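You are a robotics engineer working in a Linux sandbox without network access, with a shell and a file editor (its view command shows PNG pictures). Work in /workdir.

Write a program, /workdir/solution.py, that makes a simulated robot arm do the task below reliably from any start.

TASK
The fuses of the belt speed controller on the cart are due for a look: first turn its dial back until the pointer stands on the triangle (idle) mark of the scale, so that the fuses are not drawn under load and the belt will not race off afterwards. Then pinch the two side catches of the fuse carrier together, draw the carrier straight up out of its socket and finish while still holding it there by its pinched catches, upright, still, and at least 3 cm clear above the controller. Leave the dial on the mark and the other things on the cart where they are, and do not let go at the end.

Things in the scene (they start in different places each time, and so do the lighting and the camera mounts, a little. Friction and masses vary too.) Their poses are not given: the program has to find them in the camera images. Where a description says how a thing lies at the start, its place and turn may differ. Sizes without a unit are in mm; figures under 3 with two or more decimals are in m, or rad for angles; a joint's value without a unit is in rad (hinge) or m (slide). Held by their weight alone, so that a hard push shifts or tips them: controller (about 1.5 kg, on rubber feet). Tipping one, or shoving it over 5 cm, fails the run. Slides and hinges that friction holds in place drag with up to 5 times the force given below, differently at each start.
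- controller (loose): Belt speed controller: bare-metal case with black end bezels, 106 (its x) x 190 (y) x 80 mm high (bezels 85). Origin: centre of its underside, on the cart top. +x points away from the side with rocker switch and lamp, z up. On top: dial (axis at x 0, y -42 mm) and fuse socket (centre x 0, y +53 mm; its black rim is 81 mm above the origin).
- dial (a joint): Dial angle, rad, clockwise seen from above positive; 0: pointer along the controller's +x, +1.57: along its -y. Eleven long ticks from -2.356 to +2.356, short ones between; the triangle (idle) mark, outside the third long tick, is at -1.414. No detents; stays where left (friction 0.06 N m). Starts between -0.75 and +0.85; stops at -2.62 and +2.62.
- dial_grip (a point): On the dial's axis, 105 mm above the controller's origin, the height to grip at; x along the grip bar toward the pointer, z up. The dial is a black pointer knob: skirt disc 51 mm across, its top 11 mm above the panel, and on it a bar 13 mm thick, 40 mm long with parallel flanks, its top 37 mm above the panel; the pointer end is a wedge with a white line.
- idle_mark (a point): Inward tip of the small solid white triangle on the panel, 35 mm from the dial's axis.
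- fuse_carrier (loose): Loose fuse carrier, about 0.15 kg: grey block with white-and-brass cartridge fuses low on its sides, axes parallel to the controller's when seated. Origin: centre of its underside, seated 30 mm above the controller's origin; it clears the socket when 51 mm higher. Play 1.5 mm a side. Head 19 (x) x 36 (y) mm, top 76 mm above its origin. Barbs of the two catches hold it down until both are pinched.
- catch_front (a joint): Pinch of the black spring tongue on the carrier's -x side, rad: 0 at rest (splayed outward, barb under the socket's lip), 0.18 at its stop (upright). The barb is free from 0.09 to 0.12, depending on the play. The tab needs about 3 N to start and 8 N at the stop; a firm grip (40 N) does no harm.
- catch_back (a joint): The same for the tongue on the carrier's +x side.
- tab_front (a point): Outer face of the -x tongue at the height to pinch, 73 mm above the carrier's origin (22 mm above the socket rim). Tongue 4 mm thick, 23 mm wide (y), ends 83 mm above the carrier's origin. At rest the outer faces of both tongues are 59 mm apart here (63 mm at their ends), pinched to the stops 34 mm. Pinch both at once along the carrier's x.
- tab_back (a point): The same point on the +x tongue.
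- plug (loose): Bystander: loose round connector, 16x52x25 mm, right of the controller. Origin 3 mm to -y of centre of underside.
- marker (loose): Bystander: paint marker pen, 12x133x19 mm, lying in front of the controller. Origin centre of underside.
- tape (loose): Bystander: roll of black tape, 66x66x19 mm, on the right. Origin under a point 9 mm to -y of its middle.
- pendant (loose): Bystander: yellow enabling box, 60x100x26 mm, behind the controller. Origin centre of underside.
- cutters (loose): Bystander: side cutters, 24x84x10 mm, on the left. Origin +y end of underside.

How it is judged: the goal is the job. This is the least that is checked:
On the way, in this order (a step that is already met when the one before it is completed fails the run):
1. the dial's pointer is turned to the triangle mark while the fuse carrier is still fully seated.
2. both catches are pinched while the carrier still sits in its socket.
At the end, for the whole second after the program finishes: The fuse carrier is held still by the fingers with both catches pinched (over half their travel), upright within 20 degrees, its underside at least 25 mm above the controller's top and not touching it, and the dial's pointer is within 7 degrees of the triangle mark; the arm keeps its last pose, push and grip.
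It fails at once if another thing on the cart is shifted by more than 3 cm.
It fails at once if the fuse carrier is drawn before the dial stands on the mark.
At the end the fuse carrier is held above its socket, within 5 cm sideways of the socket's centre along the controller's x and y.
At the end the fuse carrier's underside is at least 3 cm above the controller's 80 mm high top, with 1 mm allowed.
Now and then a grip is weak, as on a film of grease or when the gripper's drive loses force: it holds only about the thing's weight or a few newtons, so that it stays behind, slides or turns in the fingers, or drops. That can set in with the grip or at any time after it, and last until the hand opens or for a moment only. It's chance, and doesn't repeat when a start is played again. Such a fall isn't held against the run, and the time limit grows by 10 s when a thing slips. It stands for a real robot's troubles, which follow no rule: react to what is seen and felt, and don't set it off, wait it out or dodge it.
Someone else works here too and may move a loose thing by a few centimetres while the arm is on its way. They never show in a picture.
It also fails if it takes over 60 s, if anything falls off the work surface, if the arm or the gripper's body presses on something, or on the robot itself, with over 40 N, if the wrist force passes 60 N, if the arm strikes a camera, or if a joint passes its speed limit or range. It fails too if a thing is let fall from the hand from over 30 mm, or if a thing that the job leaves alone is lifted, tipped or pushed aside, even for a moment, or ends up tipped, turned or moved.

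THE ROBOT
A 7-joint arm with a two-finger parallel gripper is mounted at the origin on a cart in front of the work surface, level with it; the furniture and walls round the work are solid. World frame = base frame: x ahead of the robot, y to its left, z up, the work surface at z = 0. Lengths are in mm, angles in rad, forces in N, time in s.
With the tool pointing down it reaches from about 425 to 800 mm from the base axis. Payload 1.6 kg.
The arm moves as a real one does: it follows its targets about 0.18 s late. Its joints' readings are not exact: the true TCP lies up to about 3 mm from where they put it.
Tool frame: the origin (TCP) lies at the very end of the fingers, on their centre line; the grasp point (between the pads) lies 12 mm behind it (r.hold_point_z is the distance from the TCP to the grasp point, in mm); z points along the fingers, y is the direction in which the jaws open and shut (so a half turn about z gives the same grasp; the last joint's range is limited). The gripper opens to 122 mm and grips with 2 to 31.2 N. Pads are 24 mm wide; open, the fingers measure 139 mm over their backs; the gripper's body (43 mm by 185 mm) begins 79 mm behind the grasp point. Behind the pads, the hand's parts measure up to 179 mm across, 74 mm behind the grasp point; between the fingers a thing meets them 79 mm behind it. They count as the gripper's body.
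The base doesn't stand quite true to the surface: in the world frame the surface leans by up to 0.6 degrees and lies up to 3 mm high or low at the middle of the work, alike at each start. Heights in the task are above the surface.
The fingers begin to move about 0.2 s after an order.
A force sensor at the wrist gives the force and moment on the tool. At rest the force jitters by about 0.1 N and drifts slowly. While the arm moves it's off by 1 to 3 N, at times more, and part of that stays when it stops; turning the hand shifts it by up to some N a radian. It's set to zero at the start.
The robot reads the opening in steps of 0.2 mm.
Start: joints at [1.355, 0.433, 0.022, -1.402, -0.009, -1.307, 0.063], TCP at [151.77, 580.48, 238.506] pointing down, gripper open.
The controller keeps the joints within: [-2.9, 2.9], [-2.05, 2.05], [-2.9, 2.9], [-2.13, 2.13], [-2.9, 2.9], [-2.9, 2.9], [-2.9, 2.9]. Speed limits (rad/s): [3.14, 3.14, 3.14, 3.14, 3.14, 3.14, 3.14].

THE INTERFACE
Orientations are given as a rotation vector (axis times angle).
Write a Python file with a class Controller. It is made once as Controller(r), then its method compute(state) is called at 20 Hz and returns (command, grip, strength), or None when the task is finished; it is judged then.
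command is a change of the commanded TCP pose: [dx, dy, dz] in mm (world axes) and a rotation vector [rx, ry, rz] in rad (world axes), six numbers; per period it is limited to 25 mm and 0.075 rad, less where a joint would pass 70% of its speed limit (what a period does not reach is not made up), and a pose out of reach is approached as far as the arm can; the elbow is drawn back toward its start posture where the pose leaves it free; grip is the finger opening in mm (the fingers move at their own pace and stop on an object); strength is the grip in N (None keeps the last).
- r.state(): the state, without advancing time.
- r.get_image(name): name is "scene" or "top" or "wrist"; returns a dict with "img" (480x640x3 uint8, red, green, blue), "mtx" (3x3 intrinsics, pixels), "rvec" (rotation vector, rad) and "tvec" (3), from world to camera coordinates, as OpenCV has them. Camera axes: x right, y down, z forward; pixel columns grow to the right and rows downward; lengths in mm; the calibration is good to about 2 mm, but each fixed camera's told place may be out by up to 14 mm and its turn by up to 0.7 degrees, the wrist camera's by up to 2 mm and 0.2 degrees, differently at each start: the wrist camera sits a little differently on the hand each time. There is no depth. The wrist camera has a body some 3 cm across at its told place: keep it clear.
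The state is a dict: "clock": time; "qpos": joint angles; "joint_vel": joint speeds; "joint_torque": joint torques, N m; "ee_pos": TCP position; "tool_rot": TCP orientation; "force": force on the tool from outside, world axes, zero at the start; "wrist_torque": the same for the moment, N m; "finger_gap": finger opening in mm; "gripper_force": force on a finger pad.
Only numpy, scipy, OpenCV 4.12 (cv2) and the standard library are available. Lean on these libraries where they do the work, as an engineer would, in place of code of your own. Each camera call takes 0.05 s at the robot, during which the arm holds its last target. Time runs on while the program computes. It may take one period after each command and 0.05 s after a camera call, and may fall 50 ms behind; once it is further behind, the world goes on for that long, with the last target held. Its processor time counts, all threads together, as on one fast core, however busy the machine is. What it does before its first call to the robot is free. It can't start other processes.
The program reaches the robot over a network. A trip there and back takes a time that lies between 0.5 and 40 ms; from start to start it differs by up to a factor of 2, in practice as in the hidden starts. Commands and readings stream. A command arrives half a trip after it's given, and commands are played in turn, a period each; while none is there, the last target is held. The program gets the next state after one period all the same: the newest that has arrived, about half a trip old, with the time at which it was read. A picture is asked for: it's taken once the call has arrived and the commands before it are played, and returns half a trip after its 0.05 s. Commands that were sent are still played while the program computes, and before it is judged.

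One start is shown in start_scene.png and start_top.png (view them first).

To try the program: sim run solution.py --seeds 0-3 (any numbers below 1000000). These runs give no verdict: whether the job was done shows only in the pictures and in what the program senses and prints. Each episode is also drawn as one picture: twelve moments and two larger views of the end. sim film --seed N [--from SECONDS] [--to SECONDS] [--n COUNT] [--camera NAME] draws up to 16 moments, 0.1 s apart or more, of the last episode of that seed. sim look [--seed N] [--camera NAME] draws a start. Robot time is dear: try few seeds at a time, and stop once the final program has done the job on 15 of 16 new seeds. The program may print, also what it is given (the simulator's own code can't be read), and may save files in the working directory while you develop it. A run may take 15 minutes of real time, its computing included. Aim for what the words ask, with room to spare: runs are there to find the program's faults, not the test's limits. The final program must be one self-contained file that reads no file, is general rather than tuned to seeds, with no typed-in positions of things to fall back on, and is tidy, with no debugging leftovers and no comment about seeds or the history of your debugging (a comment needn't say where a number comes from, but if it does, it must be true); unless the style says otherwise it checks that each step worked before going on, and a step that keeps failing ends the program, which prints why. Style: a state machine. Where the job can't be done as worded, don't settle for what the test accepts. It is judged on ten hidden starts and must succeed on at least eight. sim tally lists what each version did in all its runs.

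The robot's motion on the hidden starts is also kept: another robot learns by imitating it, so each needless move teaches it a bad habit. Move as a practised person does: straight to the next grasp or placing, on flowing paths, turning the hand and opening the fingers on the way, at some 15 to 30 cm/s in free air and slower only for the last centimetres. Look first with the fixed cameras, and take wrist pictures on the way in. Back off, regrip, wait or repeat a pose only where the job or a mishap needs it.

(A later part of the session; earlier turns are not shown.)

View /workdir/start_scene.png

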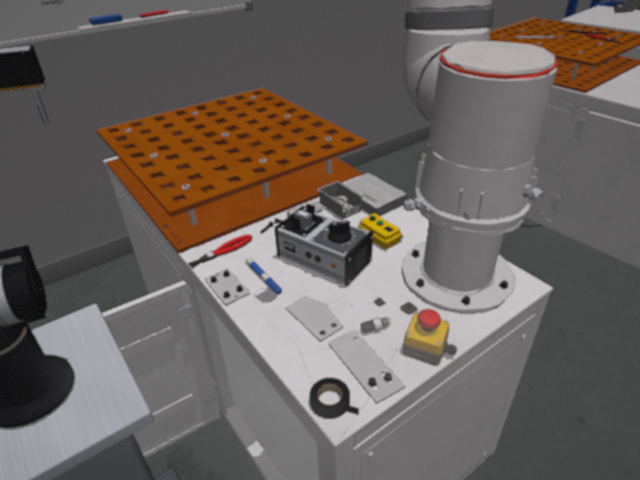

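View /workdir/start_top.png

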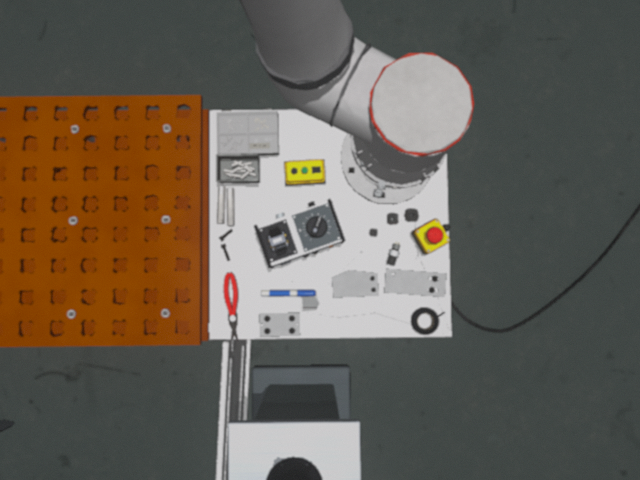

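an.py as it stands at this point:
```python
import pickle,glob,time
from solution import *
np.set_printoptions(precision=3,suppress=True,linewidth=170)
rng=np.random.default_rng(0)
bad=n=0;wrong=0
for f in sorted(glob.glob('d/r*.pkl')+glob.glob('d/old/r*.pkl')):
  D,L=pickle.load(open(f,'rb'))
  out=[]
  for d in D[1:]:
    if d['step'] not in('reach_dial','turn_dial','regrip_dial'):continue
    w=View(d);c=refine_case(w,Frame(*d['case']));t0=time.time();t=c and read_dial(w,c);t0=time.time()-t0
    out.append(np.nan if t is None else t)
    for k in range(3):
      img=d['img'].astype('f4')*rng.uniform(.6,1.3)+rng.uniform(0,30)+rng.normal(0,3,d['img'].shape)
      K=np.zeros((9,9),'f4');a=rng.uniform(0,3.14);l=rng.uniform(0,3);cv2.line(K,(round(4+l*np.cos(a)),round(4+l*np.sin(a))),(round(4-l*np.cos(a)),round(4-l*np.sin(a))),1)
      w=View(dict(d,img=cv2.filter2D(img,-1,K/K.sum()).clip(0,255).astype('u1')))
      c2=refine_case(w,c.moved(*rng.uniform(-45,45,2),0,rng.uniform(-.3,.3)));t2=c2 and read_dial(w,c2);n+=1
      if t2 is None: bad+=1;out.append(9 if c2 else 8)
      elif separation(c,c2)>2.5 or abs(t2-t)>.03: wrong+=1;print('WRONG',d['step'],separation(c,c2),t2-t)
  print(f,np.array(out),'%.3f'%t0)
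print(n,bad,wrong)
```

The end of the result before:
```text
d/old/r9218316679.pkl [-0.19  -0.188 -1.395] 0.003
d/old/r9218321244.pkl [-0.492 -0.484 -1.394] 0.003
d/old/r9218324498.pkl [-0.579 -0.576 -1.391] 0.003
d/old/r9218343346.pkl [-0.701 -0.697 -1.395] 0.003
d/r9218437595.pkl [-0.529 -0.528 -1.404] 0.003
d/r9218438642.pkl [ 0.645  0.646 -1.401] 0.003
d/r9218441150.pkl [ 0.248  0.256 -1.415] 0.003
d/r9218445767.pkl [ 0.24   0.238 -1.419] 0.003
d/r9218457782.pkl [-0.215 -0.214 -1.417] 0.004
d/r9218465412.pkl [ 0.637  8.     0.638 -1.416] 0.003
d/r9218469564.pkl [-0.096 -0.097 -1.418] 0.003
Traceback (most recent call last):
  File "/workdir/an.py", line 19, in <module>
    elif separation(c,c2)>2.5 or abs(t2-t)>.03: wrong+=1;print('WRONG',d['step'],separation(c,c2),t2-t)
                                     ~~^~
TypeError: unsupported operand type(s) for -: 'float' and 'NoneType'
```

```bash
cd /workdir; sed -i 's/    for k in range(3):/    for k in range(3*(t is not None)):/' an.py; python3 an.py | tail -22
```

```text
d/old/r9218324498.pkl [-0.579 -0.576 -1.391] 0.003
d/old/r9218343346.pkl [-0.701 -0.697 -1.395] 0.003
d/r9218437595.pkl [-0.529 -0.528 -1.404] 0.003
d/r9218438642.pkl [ 0.645  0.646 -1.401] 0.002
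d/r9218441150.pkl [ 0.248  0.256 -1.415] 0.003
d/r9218445767.pkl [ 0.24   0.238 -1.419] 0.003
d/r9218457782.pkl [-0.215 -0.214 -1.417] 0.002
d/r9218465412.pkl [ 0.637  8.     0.638 -1.416] 0.003
d/r9218469564.pkl [-0.096 -0.097 -1.418] 0.003
d/r9218470222.pkl [   nan  0.726  0.725 -1.42 ] 0.003
d/r9218557858.pkl [-0.494 -0.493 -0.497 -1.409] 0.003
d/r9218560827.pkl [ 0.335  0.344  0.335 -1.42 ] 0.003
d/r9218563255.pkl [ 0.798  0.797 -1.41 ] 0.003
d/r9218567223.pkl [-0.358  8.     8.     8.    -0.348 -1.407] 0.003
d/r9218577048.pkl [-0.178 -0.175 -1.411] 0.003
d/r9219181867.pkl [-0.178 -0.176 -1.408] 0.003
d/r9219183102.pkl [ 0.341  0.337  0.34  -1.415] 0.003
d/r9219191044.pkl [ 0.218  0.226 -1.404] 0.003
d/r9219195871.pkl [-0.359  8.     8.     8.    -0.344  8.    -0.349 -1.402] 0.003
d/r9219208596.pkl [ 0.712  0.72  -1.404] 0.003
d/r9219211533.pkl [-0.181 -0.159  8.    -0.161 -1.402] 0.003
222 9 0
```

```bash
cd /workdir; sed -n 1,275p solution.py; python3 -m pyflakes solution.py 2>&1 | head; awk 'length>120' solution.py
```

```text
"""Turn the speed controller's dial to idle, then pinch and draw its fuse carrier.

The top camera gives a first guess of the controller's pose; wrist pictures taken on
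the way in refine it.  Lengths are in mm, angles in rad, forces in N, times in s.
"""
from collections import Counter
from typing import NamedTuple

import cv2
import numpy as np
from scipy.spatial import cKDTree
from scipy.spatial.transform import Rotation
from scipy.stats import siegelslopes

cv2.setNumThreads(1)

# Robot
PERIOD = 0.05
START_TCP = (151.77, 580.48, 238.506)   # the arm's target when the program starts
MID_REACH = 612.0
CRUISE, ACCEL = 290.0, 700.0
YAW_SPEED, YAW_ACCEL = 1.4, 5.0
SETTLE_GAIN = 9.0                       # 1/s, how a move eases into its goal
WRIST_GIVE = 0.02                       # how far the hand stays behind when it turns the dial
FIRM_GRIP = 31.0
BUMP = 10.0                             # a force that means the hand has met something

# Speed controller, in its own frame
DIAL_Y, SOCKET_Y = -42.0, 53.0
PANEL_Z, BAR_TOP_Z, HEAD_TOP_Z, TAB_Z = 81.0, 117.0, 106.0, 103.0
IDLE = -1.414
DIAL_MIDDLE = -0.3                      # about midway between idle and the highest start
BAR_WIDTH, PINCHED_WIDTH = 13.0, 33.0   # finger gaps in a firm grip
LABEL_SIZE = (9.0, 22.0)

# Plan
DIAL_TIP_Z = 99.0                       # finger tips 8 mm above the knob's skirt
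DIAL_HOVER = 30.0                       # this much higher they clear the knob and the catches
DIAL_OPENING, CARRIER_OPENING = 40.0, 84.0
DIAL_TOLERANCE = np.radians(3.0)
DRAW_RISE = 90.0                        # rises count from the carrier's seat; this is 40 mm above the case
GUIDED_RISE = 38.0                      # up to here the socket still guides the carrier
SET_DOWN_RISE = 18.0                    # just above where splayed barbs land on the socket's lip
LABEL_SCORE = 0.58
SLIP = 2.5                              # shift of the label in the hand that counts as a slip
MAX_TRIES = 5
TIME_LIMIT = 57.0


class Failure(Exception):
    """A step cannot be done; the program ends and says why."""


def wrap(angle):
    return (angle + np.pi) % (2 * np.pi) - np.pi


def rot2(angle):
    c, s = np.cos(angle), np.sin(angle)
    return np.array([[c, -s], [s, c]])


class Frame(NamedTuple):
    """A level frame: its origin in the world and its turn about the vertical."""
    origin: np.ndarray
    yaw: float

    def point(self, x, y, z):
        return self.origin + np.r_[rot2(self.yaw) @ (x, y), z]

    def moved(self, x=0.0, y=0.0, z=0.0, turn=0.0):
        return Frame(self.point(x, y, z), self.yaw + turn)


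def separation(a, b):
    """Distance between two poses, a turn counting as the way it moves a point 30 mm out."""
    return np.linalg.norm(a.origin - b.origin) + 30 * abs(wrap(a.yaw - b.yaw))


# ---------------------------------------------------------------------------- vision

def grid(half, scale):
    """Coordinates (x, y) of the pixels of a plan view that reaches +-half."""
    return np.meshgrid(*(np.arange(-round(h * scale), round(h * scale) + 1) / scale for h in half))


class View:
    """A calibrated picture, resampled on demand to plan views of level planes."""

    def __init__(self, shot):
        grey = cv2.cvtColor(shot["img"], cv2.COLOR_RGB2GRAY)
        black = np.percentile(grey[::4, ::4], 0.5)
        self.grey = np.maximum(grey.astype(np.float32) - np.float32(black), 0) + np.float32(16)
        self.mtx = np.asarray(shot["mtx"], float)
        self.rot = cv2.Rodrigues(np.asarray(shot["rvec"], float))[0]
        self.shift = np.ravel(shot["tvec"])
        self.eye = self.to_world(np.zeros(3))

    def to_camera(self, point):
        return self.rot @ point + self.shift

    def to_world(self, point):
        return self.rot.T @ (point - self.shift)

    def plan(self, frame, half, scale):
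        """The frame's xy plane at scale pixels per mm; columns run along x, rows along y."""
        nx, ny = (round(h * scale) for h in half)
        axes = self.rot[:, :2] @ rot2(frame.yaw) / scale
        corner = self.to_camera(frame.point(-nx / scale, -ny / scale, 0))
        return cv2.warpPerspective(self.grey, self.mtx @ np.c_[axes, corner], (2 * nx + 1, 2 * ny + 1),
                                   flags=cv2.INTER_LINEAR | cv2.WARP_INVERSE_MAP,
                                   borderMode=cv2.BORDER_REPLICATE)

    def marks(self, frame, half, scale, width):
        """Plan view of bright marks narrower than width, as log contrast, which shadows leave alone."""
        plan = np.log(cv2.GaussianBlur(self.plan(frame, half, scale), (0, 0), 0.8))
        size = int(width * scale) | 1
        return np.minimum(cv2.morphologyEx(plan, cv2.MORPH_TOPHAT, np.ones((size, size), np.uint8)), 0.9)


def match(plan, template, frame, scale):
    """Shift frame to where its plan view shows the template; gives (score, frame)."""
    scores = cv2.matchTemplate(plan, template, cv2.TM_CCOEFF_NORMED)
    _, score, _, peak = cv2.minMaxLoc(scores)
    return score, frame.moved(*(peak - (np.array(scores.shape[::-1]) - 1) / 2) / scale)


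def best(matches):
    return max(matches, key=lambda found: found[0])


def case_template(scale):
    """The controller from above in shades of grey, on the bright cart."""
    x, y = grid((64, 108), 1)
    shade = np.ones(x.shape, np.float32)
    shade[(abs(x) < 45) & (abs(y - DIAL_Y) < 45)] = 0.4
    shade[np.hypot(x, y - DIAL_Y) < 25] = 0.15
    shade[(abs(x) < 42) & (abs(y - SOCKET_Y) < 34)] = 0.15
    shade[(abs(x) < 10) & (abs(y - SOCKET_Y) < 18)] = 0.7
    shade[(abs(x) < 53) & (abs(abs(y) - 91) < 4)] = 0.15
    step = round(1 / scale)
    return cv2.GaussianBlur(shade, (0, 0), 2.5)[::step, ::step].copy()


def panel_landmarks():
    """Centres and areas of the panel's bright marks: screws, scale ticks and triangle."""
    marks = [(x, y, 24.0) for x in (-40.5, 40.5) for y in (-82.0, -1.0)]
    marks += [(x, y, 26.0) for x in (-37.25, 37.25) for y in (24.0, 82.4)]
    polar = [(a, *((29.2, 4.8) if i % 2 else (30.7, 13.0))) for i, a in enumerate(np.linspace(-2.356, 2.356, 21))]
    for angle, radius, area in polar + [(IDLE, 39.3, 29.0)]:
        marks.append((radius * np.cos(angle), DIAL_Y - radius * np.sin(angle), area))
    marks = np.array(marks)
    return marks[:, :2], marks[:, 2]


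def band_pass(image, fine, coarse):
    return cv2.GaussianBlur(image, (0, 0), fine) - cv2.GaussianBlur(image, (0, 0), coarse)


def label_template():
    """The edges of the white label on the carrier's head, at 2 pixels per mm."""
    x, y = grid((7, 14), 2)
    label = np.clip(LABEL_SIZE[0] + 0.5 - 2 * abs(x), 0, 1) * np.clip(LABEL_SIZE[1] + 0.5 - 2 * abs(y), 0, 1)
    return band_pass(label.astype(np.float32), 1.0, 2.2)


LANDMARKS, LANDMARK_AREAS = panel_landmarks()
LABEL_TEMPLATE = label_template()
CASE_TEMPLATES = {scale: case_template(scale) for scale in (0.25, 0.5)}


def find_case(view):
    """The controller's rough pose, searched for over the arm's reach in the top picture."""
    frame = Frame(np.array([MID_REACH, 0.0, PANEL_Z]), 0.0)
    for scale, half, turns in ((0.25, (300, 300), np.radians(np.arange(-180, 180, 10))),
                               (0.5, (80, 124), np.radians(np.arange(-8, 9, 2)))):
        frames = [frame.moved(turn=turn) for turn in turns]
        score, frame = best(match(view.plan(f, half, scale), CASE_TEMPLATES[scale], f, scale) for f in frames)
    return frame.moved(z=-PANEL_Z) if score > 0.6 else None


def fit_landmarks(view, case, gate):
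    """Fit the controller's pose to the marks seen within gate of their expected places."""
    half, scale = np.array([50, 92]), 2.5
    panel = case.moved(z=PANEL_Z)
    mask = (view.marks(panel, half, scale, 8) > 0.36).astype(np.uint8)
    _, _, stats, centres = cv2.connectedComponentsWithStats(mask)
    areas = stats[:, cv2.CC_STAT_AREA] / scale ** 2
    sized = (areas > 2) & (areas < 50)
    if sized.sum() < 10:
        return None
    seen, areas = centres[sized] / scale - half, areas[sized]
    distance, index = cKDTree(seen).query(LANDMARKS)
    paired = (distance < gate) & (abs(np.log(areas[index] / LANDMARK_AREAS)) < 0.6)
    if paired.sum() < 10:
        return None
    fit, inliers = cv2.estimateAffinePartial2D(LANDMARKS[paired], seen[index[paired]], ransacReprojThreshold=0.8)
    if fit is None or inliers.sum() < 10:
        return None
    # The pattern's apparent size tells how far along the lines of sight it lies.
    zoom = np.hypot(fit[0, 0], fit[1, 0])
    centre = view.eye + (panel.point(*fit[:, 2], 0) - view.eye) / zoom
    return Frame(centre - (0, 0, PANEL_Z), case.yaw + np.arctan2(fit[1, 0], fit[0, 0]))


def refine_case(view, case):
    """The controller's pose from a wrist picture, also if it lies up to 64 mm from case."""
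    half, reach = np.array([130, 160]), 32
    spots = band_pass(view.marks(case.moved(z=PANEL_Z), half, 1, 8), 1.6, 4.0)[::2, ::2]

    def vote(turn):
        corners = np.round((LANDMARKS @ rot2(turn).T + half) / 2).astype(int) - reach
        votes = sum(spots[y:y + 2 * reach + 1, x:x + 2 * reach + 1] for x, y in corners)
        _, score, _, peak = cv2.minMaxLoc(votes)
        return score, case.moved(*(2 * (np.array(peak) - reach)), turn=turn)

    _, rough = best(map(vote, np.radians(np.arange(-20, 21, 2))))
    fit = fit_landmarks(view, rough, 3.5)
    return fit and fit_landmarks(view, fit, 1.5)


def guess_dial(view, case):
    """The dial's rough angle in the top picture: the axis of the bright marks on its bar."""
    half = (28, 28)
    marks = view.marks(case.moved(0, DIAL_Y, BAR_TOP_Z), half, 1, 12) * (np.hypot(*grid(half, 1)) < 19)
    moments = cv2.moments(np.maximum(marks - 0.4 * marks.max(), 0))
    angle = -np.arctan2(2 * moments["mu11"], moments["mu20"] - moments["mu02"]) / 2
    return DIAL_MIDDLE + wrap(2 * (angle - DIAL_MIDDLE)) / 2


def read_dial(view, case):
    """The dial's angle from the white line on its bar in a wrist picture, or None."""
    half, scale = 28, 3
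    marks = view.marks(case.moved(0, DIAL_Y, BAR_TOP_Z), (half, half), scale, 9)
    rays = cv2.warpPolar(cv2.GaussianBlur(marks, (0, 0), scale), (22, 180), (half * scale, half * scale),
                         22 * scale, cv2.INTER_LINEAR)
    brightness = np.percentile(rays[:, 3:21], 15, axis=1) + rays[:, 3:21].mean(axis=1)
    bearing = np.radians(2 * np.argmax(brightness))
    # Follow the middle of the line, which motion blur widens but does not turn.
    along, across = grid((7, 6), scale)
    for _ in range(2):
        strip = case.moved(0, DIAL_Y, BAR_TOP_Z, bearing).moved(x=11)
        shade = np.log(cv2.GaussianBlur(view.plan(strip, (7, 6), scale), (0, 0), 1.0))
        contrast = shade.max(axis=0) - shade.min(axis=0)
        if np.median(contrast) < 0.4:
            return None
        weight = np.maximum(shade - shade.max(axis=0) + 0.4 * contrast, 1e-6)
        middle = (weight * across).sum(axis=0) / weight.sum(axis=0)
        slope, offset = siegelslopes(middle, along[0])
        bearing += np.arctan(slope)
    straight = np.median(abs(middle - offset - slope * along[0])) < 0.3
    return -wrap(bearing) if straight and abs(offset) < 3 else None


def match_head(view, expected, reach):
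    """Match the top of the carrier's head in the plane of the frame expected; gives (score, frame)."""
    plan = view.plan(expected, (7 + reach, 14 + reach), 2)
    return match(band_pass(np.log(plan), 1.0, 2.2), LABEL_TEMPLATE, expected, 2)


def carrier_rise(view, case):
    """How far above its seat the carrier stands in the socket, or None if it is not seen there."""
    seat = case.moved(0, SOCKET_Y, HEAD_TOP_Z)
    score, head = best(match_head(view, seat.moved(z=rise), 6) for rise in range(0, 60, 6))
    if score < LABEL_SCORE:
        return None
    sight = head.origin - view.eye
    along = (seat.origin - view.eye)[:2] @ sight[:2] / (sight[:2] @ sight[:2])
    return view.eye[2] + along * sight[2] - seat.origin[2]


# ---------------------------------------------------------------------------- motion

def pursue(error, velocity, speed, accel):
    """The next velocity toward a goal that lies error away, within speed and accel."""
```

```bash
cd /workdir; sim run solution.py --seeds 200-207
```

```text
seed 200: ran (11.05 s)
  peaks (forces smoothed over 0.04 s; joint_speed as a share of its limit): {'wrist_N': 8.81, 'joint_speed': 0.4}
  printed:
    Done: the dial is on idle and the fuse carrier is held above its socket.
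seed 201: ran (10.52 s)
  peaks (forces smoothed over 0.04 s; joint_speed as a share of its limit): {'wrist_N': 10.17, 'joint_speed': 0.4}
  printed:
    Done: the dial is on idle and the fuse carrier is held above its socket.
seed 202: ran (10.23 s)
  peaks (forces smoothed over 0.04 s; joint_speed as a share of its limit): {'wrist_N': 9.61, 'joint_speed': 0.5}
  printed:
    Done: the dial is on idle and the fuse carrier is held above its socket.
seed 203: ran (9.78 s)
  peaks (forces smoothed over 0.04 s; joint_speed as a share of its limit): {'wrist_N': 10.85, 'joint_speed': 0.36}
  printed:
    Done: the dial is on idle and the fuse carrier is held above its socket.
seed 204: ran (10.43 s)
  peaks (forces smoothed over 0.04 s; joint_speed as a share of its limit): {'wrist_N': 8.99, 'joint_speed': 0.44}
  printed:
    Done: the dial is on idle and the fuse carrier is held above its socket.
seed 205: ran (10.08 s)
  peaks (forces smoothed over 0.04 s; joint_speed as a share of its limit): {'wrist_N': 8.78, 'joint_speed': 0.39}
  printed:
    Done: the dial is on idle and the fuse carrier is held above its socket.
seed 206: ran (10.67 s)
  peaks (forces smoothed over 0.04 s; joint_speed as a share of its limit): {'wrist_N': 9.14, 'joint_speed': 0.48}
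  printed:
    Done: the dial is on idle and the fuse carrier is held above its socket.
seed 207: ran (10.01 s)
  peaks (forces smoothed over 0.04 s; joint_speed as a share of its limit): {'wrist_N': 9.8, 'joint_speed': 0.39}
  printed:
    Done: the dial is on idle and the fuse carrier is held above its socket.
seed 200 drawn, picture: /workdir/pics/film_35_200.png
seed 201 drawn, picture: /workdir/pics/film_35_201.png
seed 202 drawn, picture: /workdir/pics/film_35_202.png
seed 203 drawn, picture: /workdir/pics/film_35_203.png
seed 204 drawn, picture: /workdir/pics/film_35_204.png
seed 205 drawn, picture: /workdir/pics/film_35_205.png
seed 206 drawn, picture: /workdir/pics/film_35_206.png
seed 207 drawn, picture: /workdir/pics/film_35_207.png
8 run
```

```bash
cd /workdir; sim run solution.py --seeds 208-215 | grep -v drawn; python3 -c "
import cv2,glob,numpy as np
fs=sorted(glob.glob('pics/film_*_2[01]?.png'),key=lambda f:f[-7:])
I=[cv2.imread(f) for f in fs]
g=lambda a:(255*(a/255.)**.7).astype('u1')
o=[np.hstack([g(i[790:1125,120:420]),cv2.resize(i[470:620,1000:1134],(300,335),interpolation=cv2.INTER_CUBIC)]) for i in I]
cv2.imwrite('d/m.png',np.vstack([np.hstack(o[i:i+4]) for i in range(0,16,4)]))
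"; sim tally solution.py
```

View /workdir/d/m.png

```text
seed 208: ran (10.53 s)
  peaks (forces smoothed over 0.04 s; joint_speed as a share of its limit): {'wrist_N': 9.47, 'joint_speed': 0.4}
  printed:
    Done: the dial is on idle and the fuse carrier is held above its socket.
seed 209: ran (10.91 s)
  peaks (forces smoothed over 0.04 s; joint_speed as a share of its limit): {'wrist_N': 8.02, 'joint_speed': 0.5}
  printed:
    Done: the dial is on idle and the fuse carrier is held above its socket.
seed 210: ran (10.76 s)
  peaks (forces smoothed over 0.04 s; joint_speed as a share of its limit): {'wrist_N': 8.32, 'joint_speed': 0.41}
  printed:
    Done: the dial is on idle and the fuse carrier is held above its socket.
seed 211: ran (10.98 s)
  peaks (forces smoothed over 0.04 s; joint_speed as a share of its limit): {'wrist_N': 7.9, 'joint_speed': 0.41}
  printed:
    Done: the dial is on idle and the fuse carrier is held above its socket.
seed 212: ran (10.43 s)
  peaks (forces smoothed over 0.04 s; joint_speed as a share of its limit): {'wrist_N': 8.73, 'joint_speed': 0.39}
  printed:
    Done: the dial is on idle and the fuse carrier is held above its socket.
seed 213: ran (10.22 s)
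  peaks (forces smoothed over 0.04 s; joint_speed as a share of its limit): {'wrist_N': 10.12, 'joint_speed': 0.4}
  printed:
    Done: the dial is on idle and the fuse carrier is held above its socket.
seed 214: ran (9.98 s)
  peaks (forces smoothed over 0.04 s; joint_speed as a share of its limit): {'wrist_N': 10.64, 'joint_speed': 0.39}
  printed:
    Done: the dial is on idle and the fuse carrier is held above its socket.
seed 215: ran (10.37 s)
  peaks (forces smoothed over 0.04 s; joint_speed as a share of its limit): {'wrist_N': 9.85, 'joint_speed': 0.4}
  printed:
    Done: the dial is on idle and the fuse carrier is held above its socket.
8 run
version 1, probe.py: 2 runs, on seeds 0-1; peak wrist force 2 N, highest fall 0 mm, largest shift of a thing to be left alone 0 mm
version 2, probe.py: 1 runs, on seeds 0; peak wrist force 3 N, highest fall 0 mm, largest shift of a thing to be left alone 0 mm
version 3, dev.py: 1 runs, on seeds 0; peak wrist force 10 N, highest fall 0 mm, largest shift of a thing to be left alone 0 mm
version 4, dev.py: 4 runs, on seeds 1-4; peak wrist force 13 N, highest fall 0 mm, largest shift of a thing to be left alone 0 mm
version 5, dev.py: 8 runs, on seeds 5-12; peak wrist force 9 N, highest fall 0 mm, largest shift of a thing to be left alone 0 mm
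version 6, dev.py: 5 runs, on seeds 13-17; peak wrist force 35 N, highest fall 48 mm, largest shift of a thing to be left alone 0 mm
version 7, dev.py: 6 runs, on seeds 15-20; peak wrist force 10 N, highest fall 45 mm, largest shift of a thing to be left alone 0 mm
version 8, solution.py as it stands: 16 runs, on seeds 200-215; peak wrist force 11 N, highest fall 0 mm, largest shift of a thing to be left alone 0 mm
```

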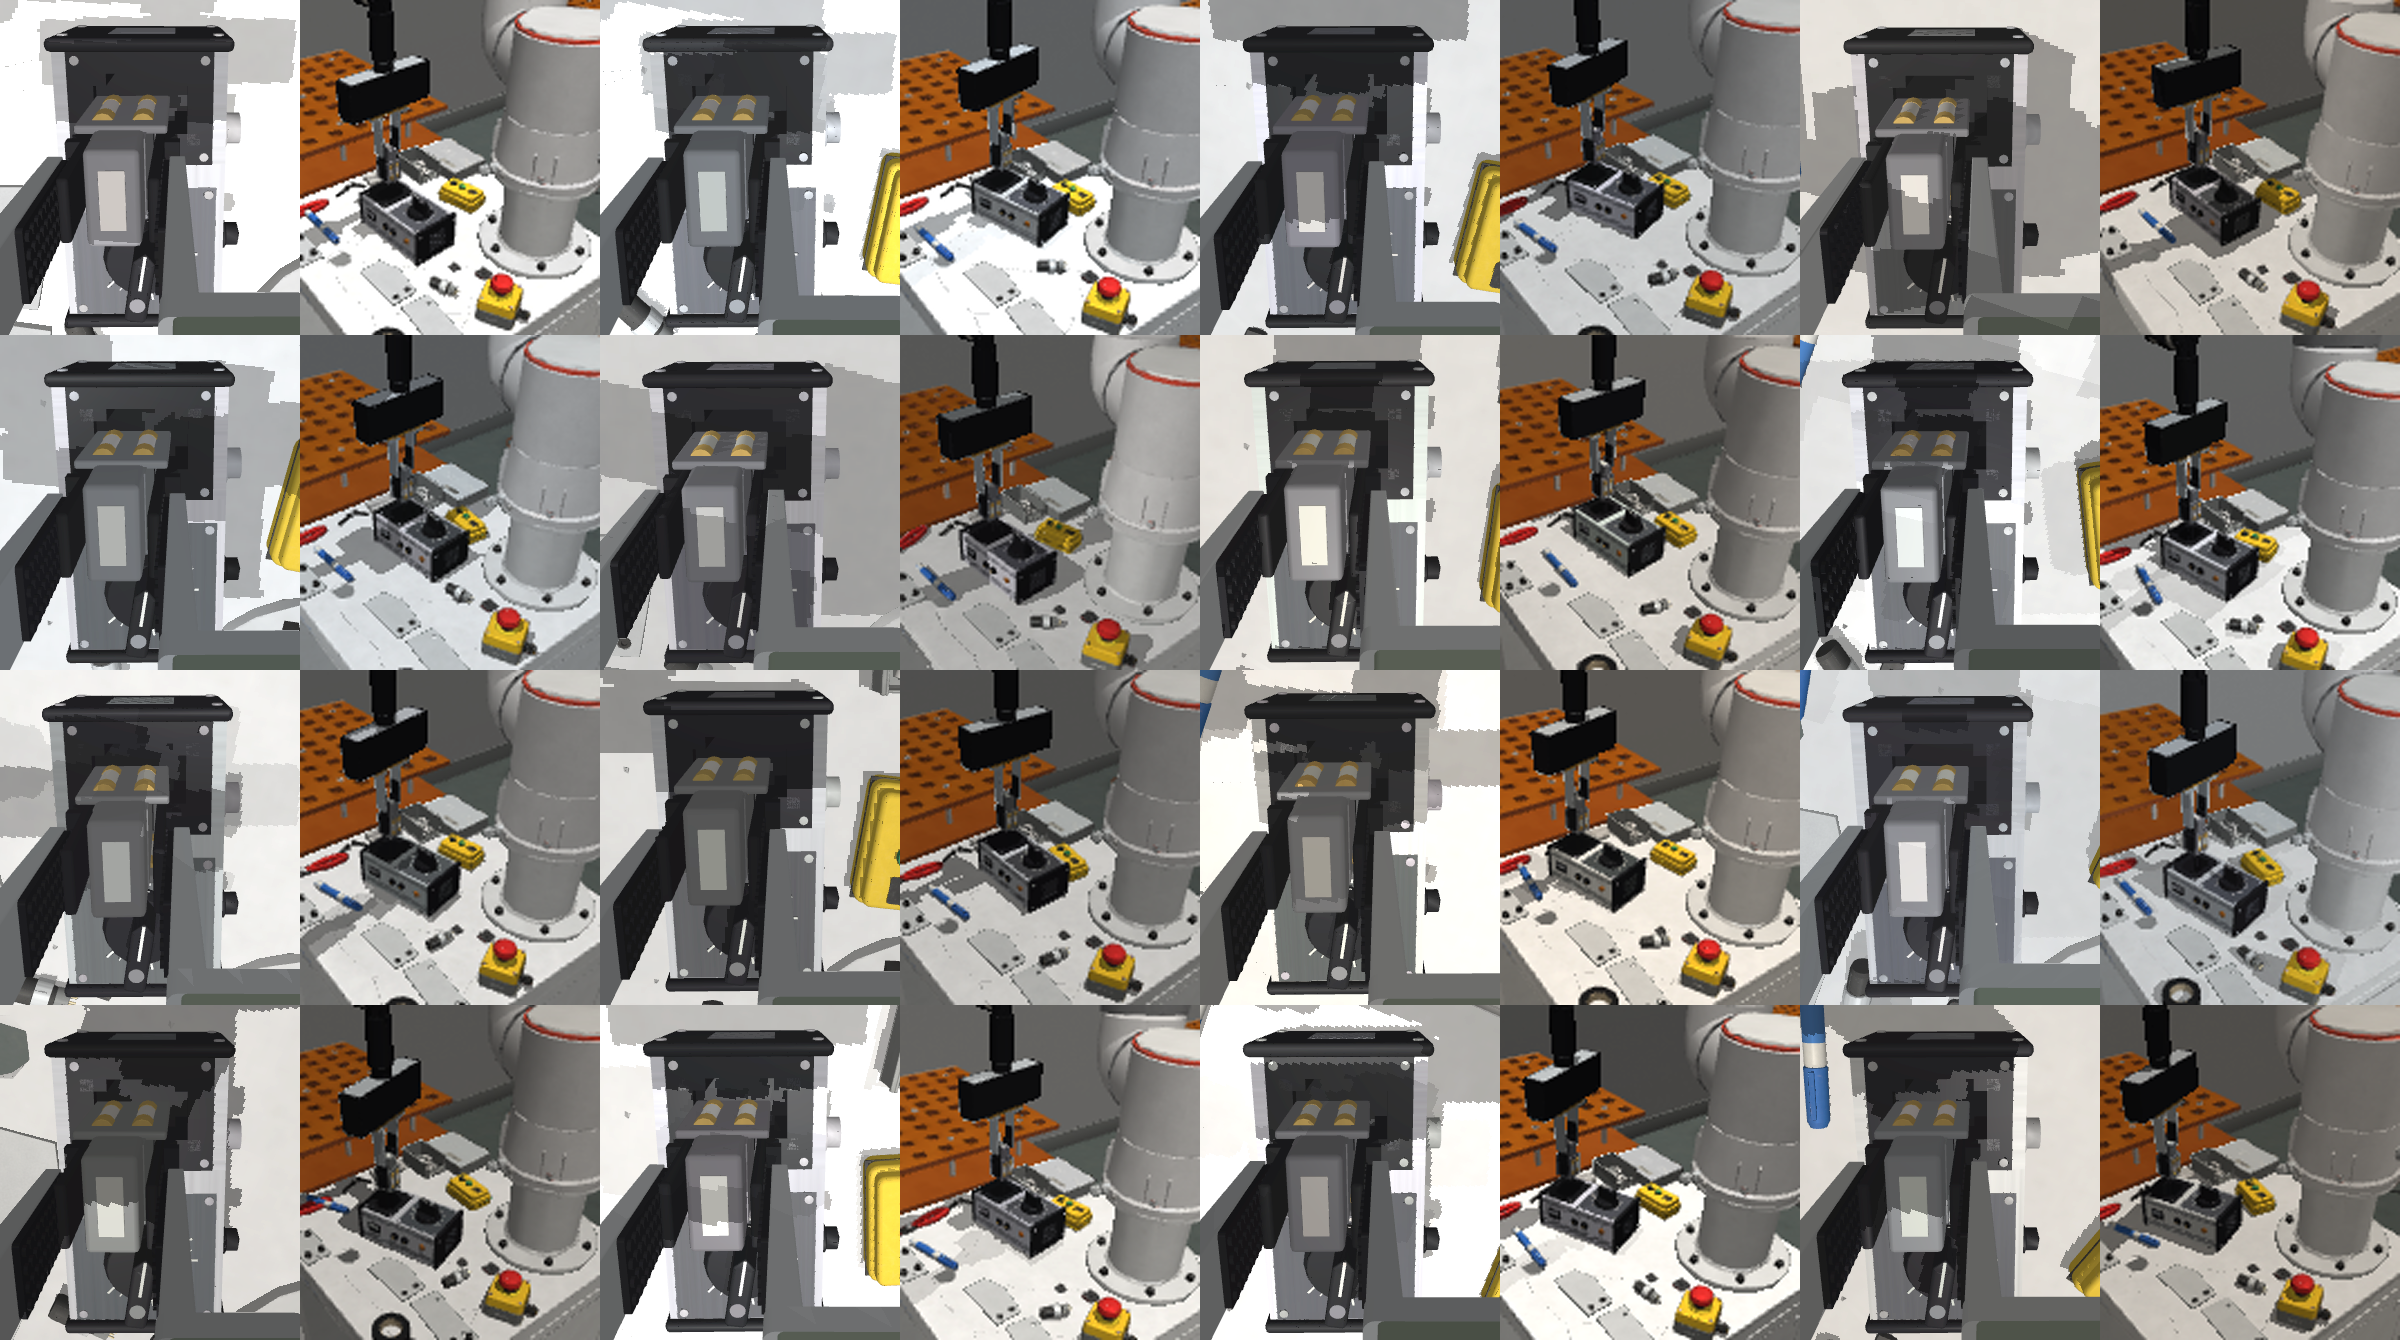

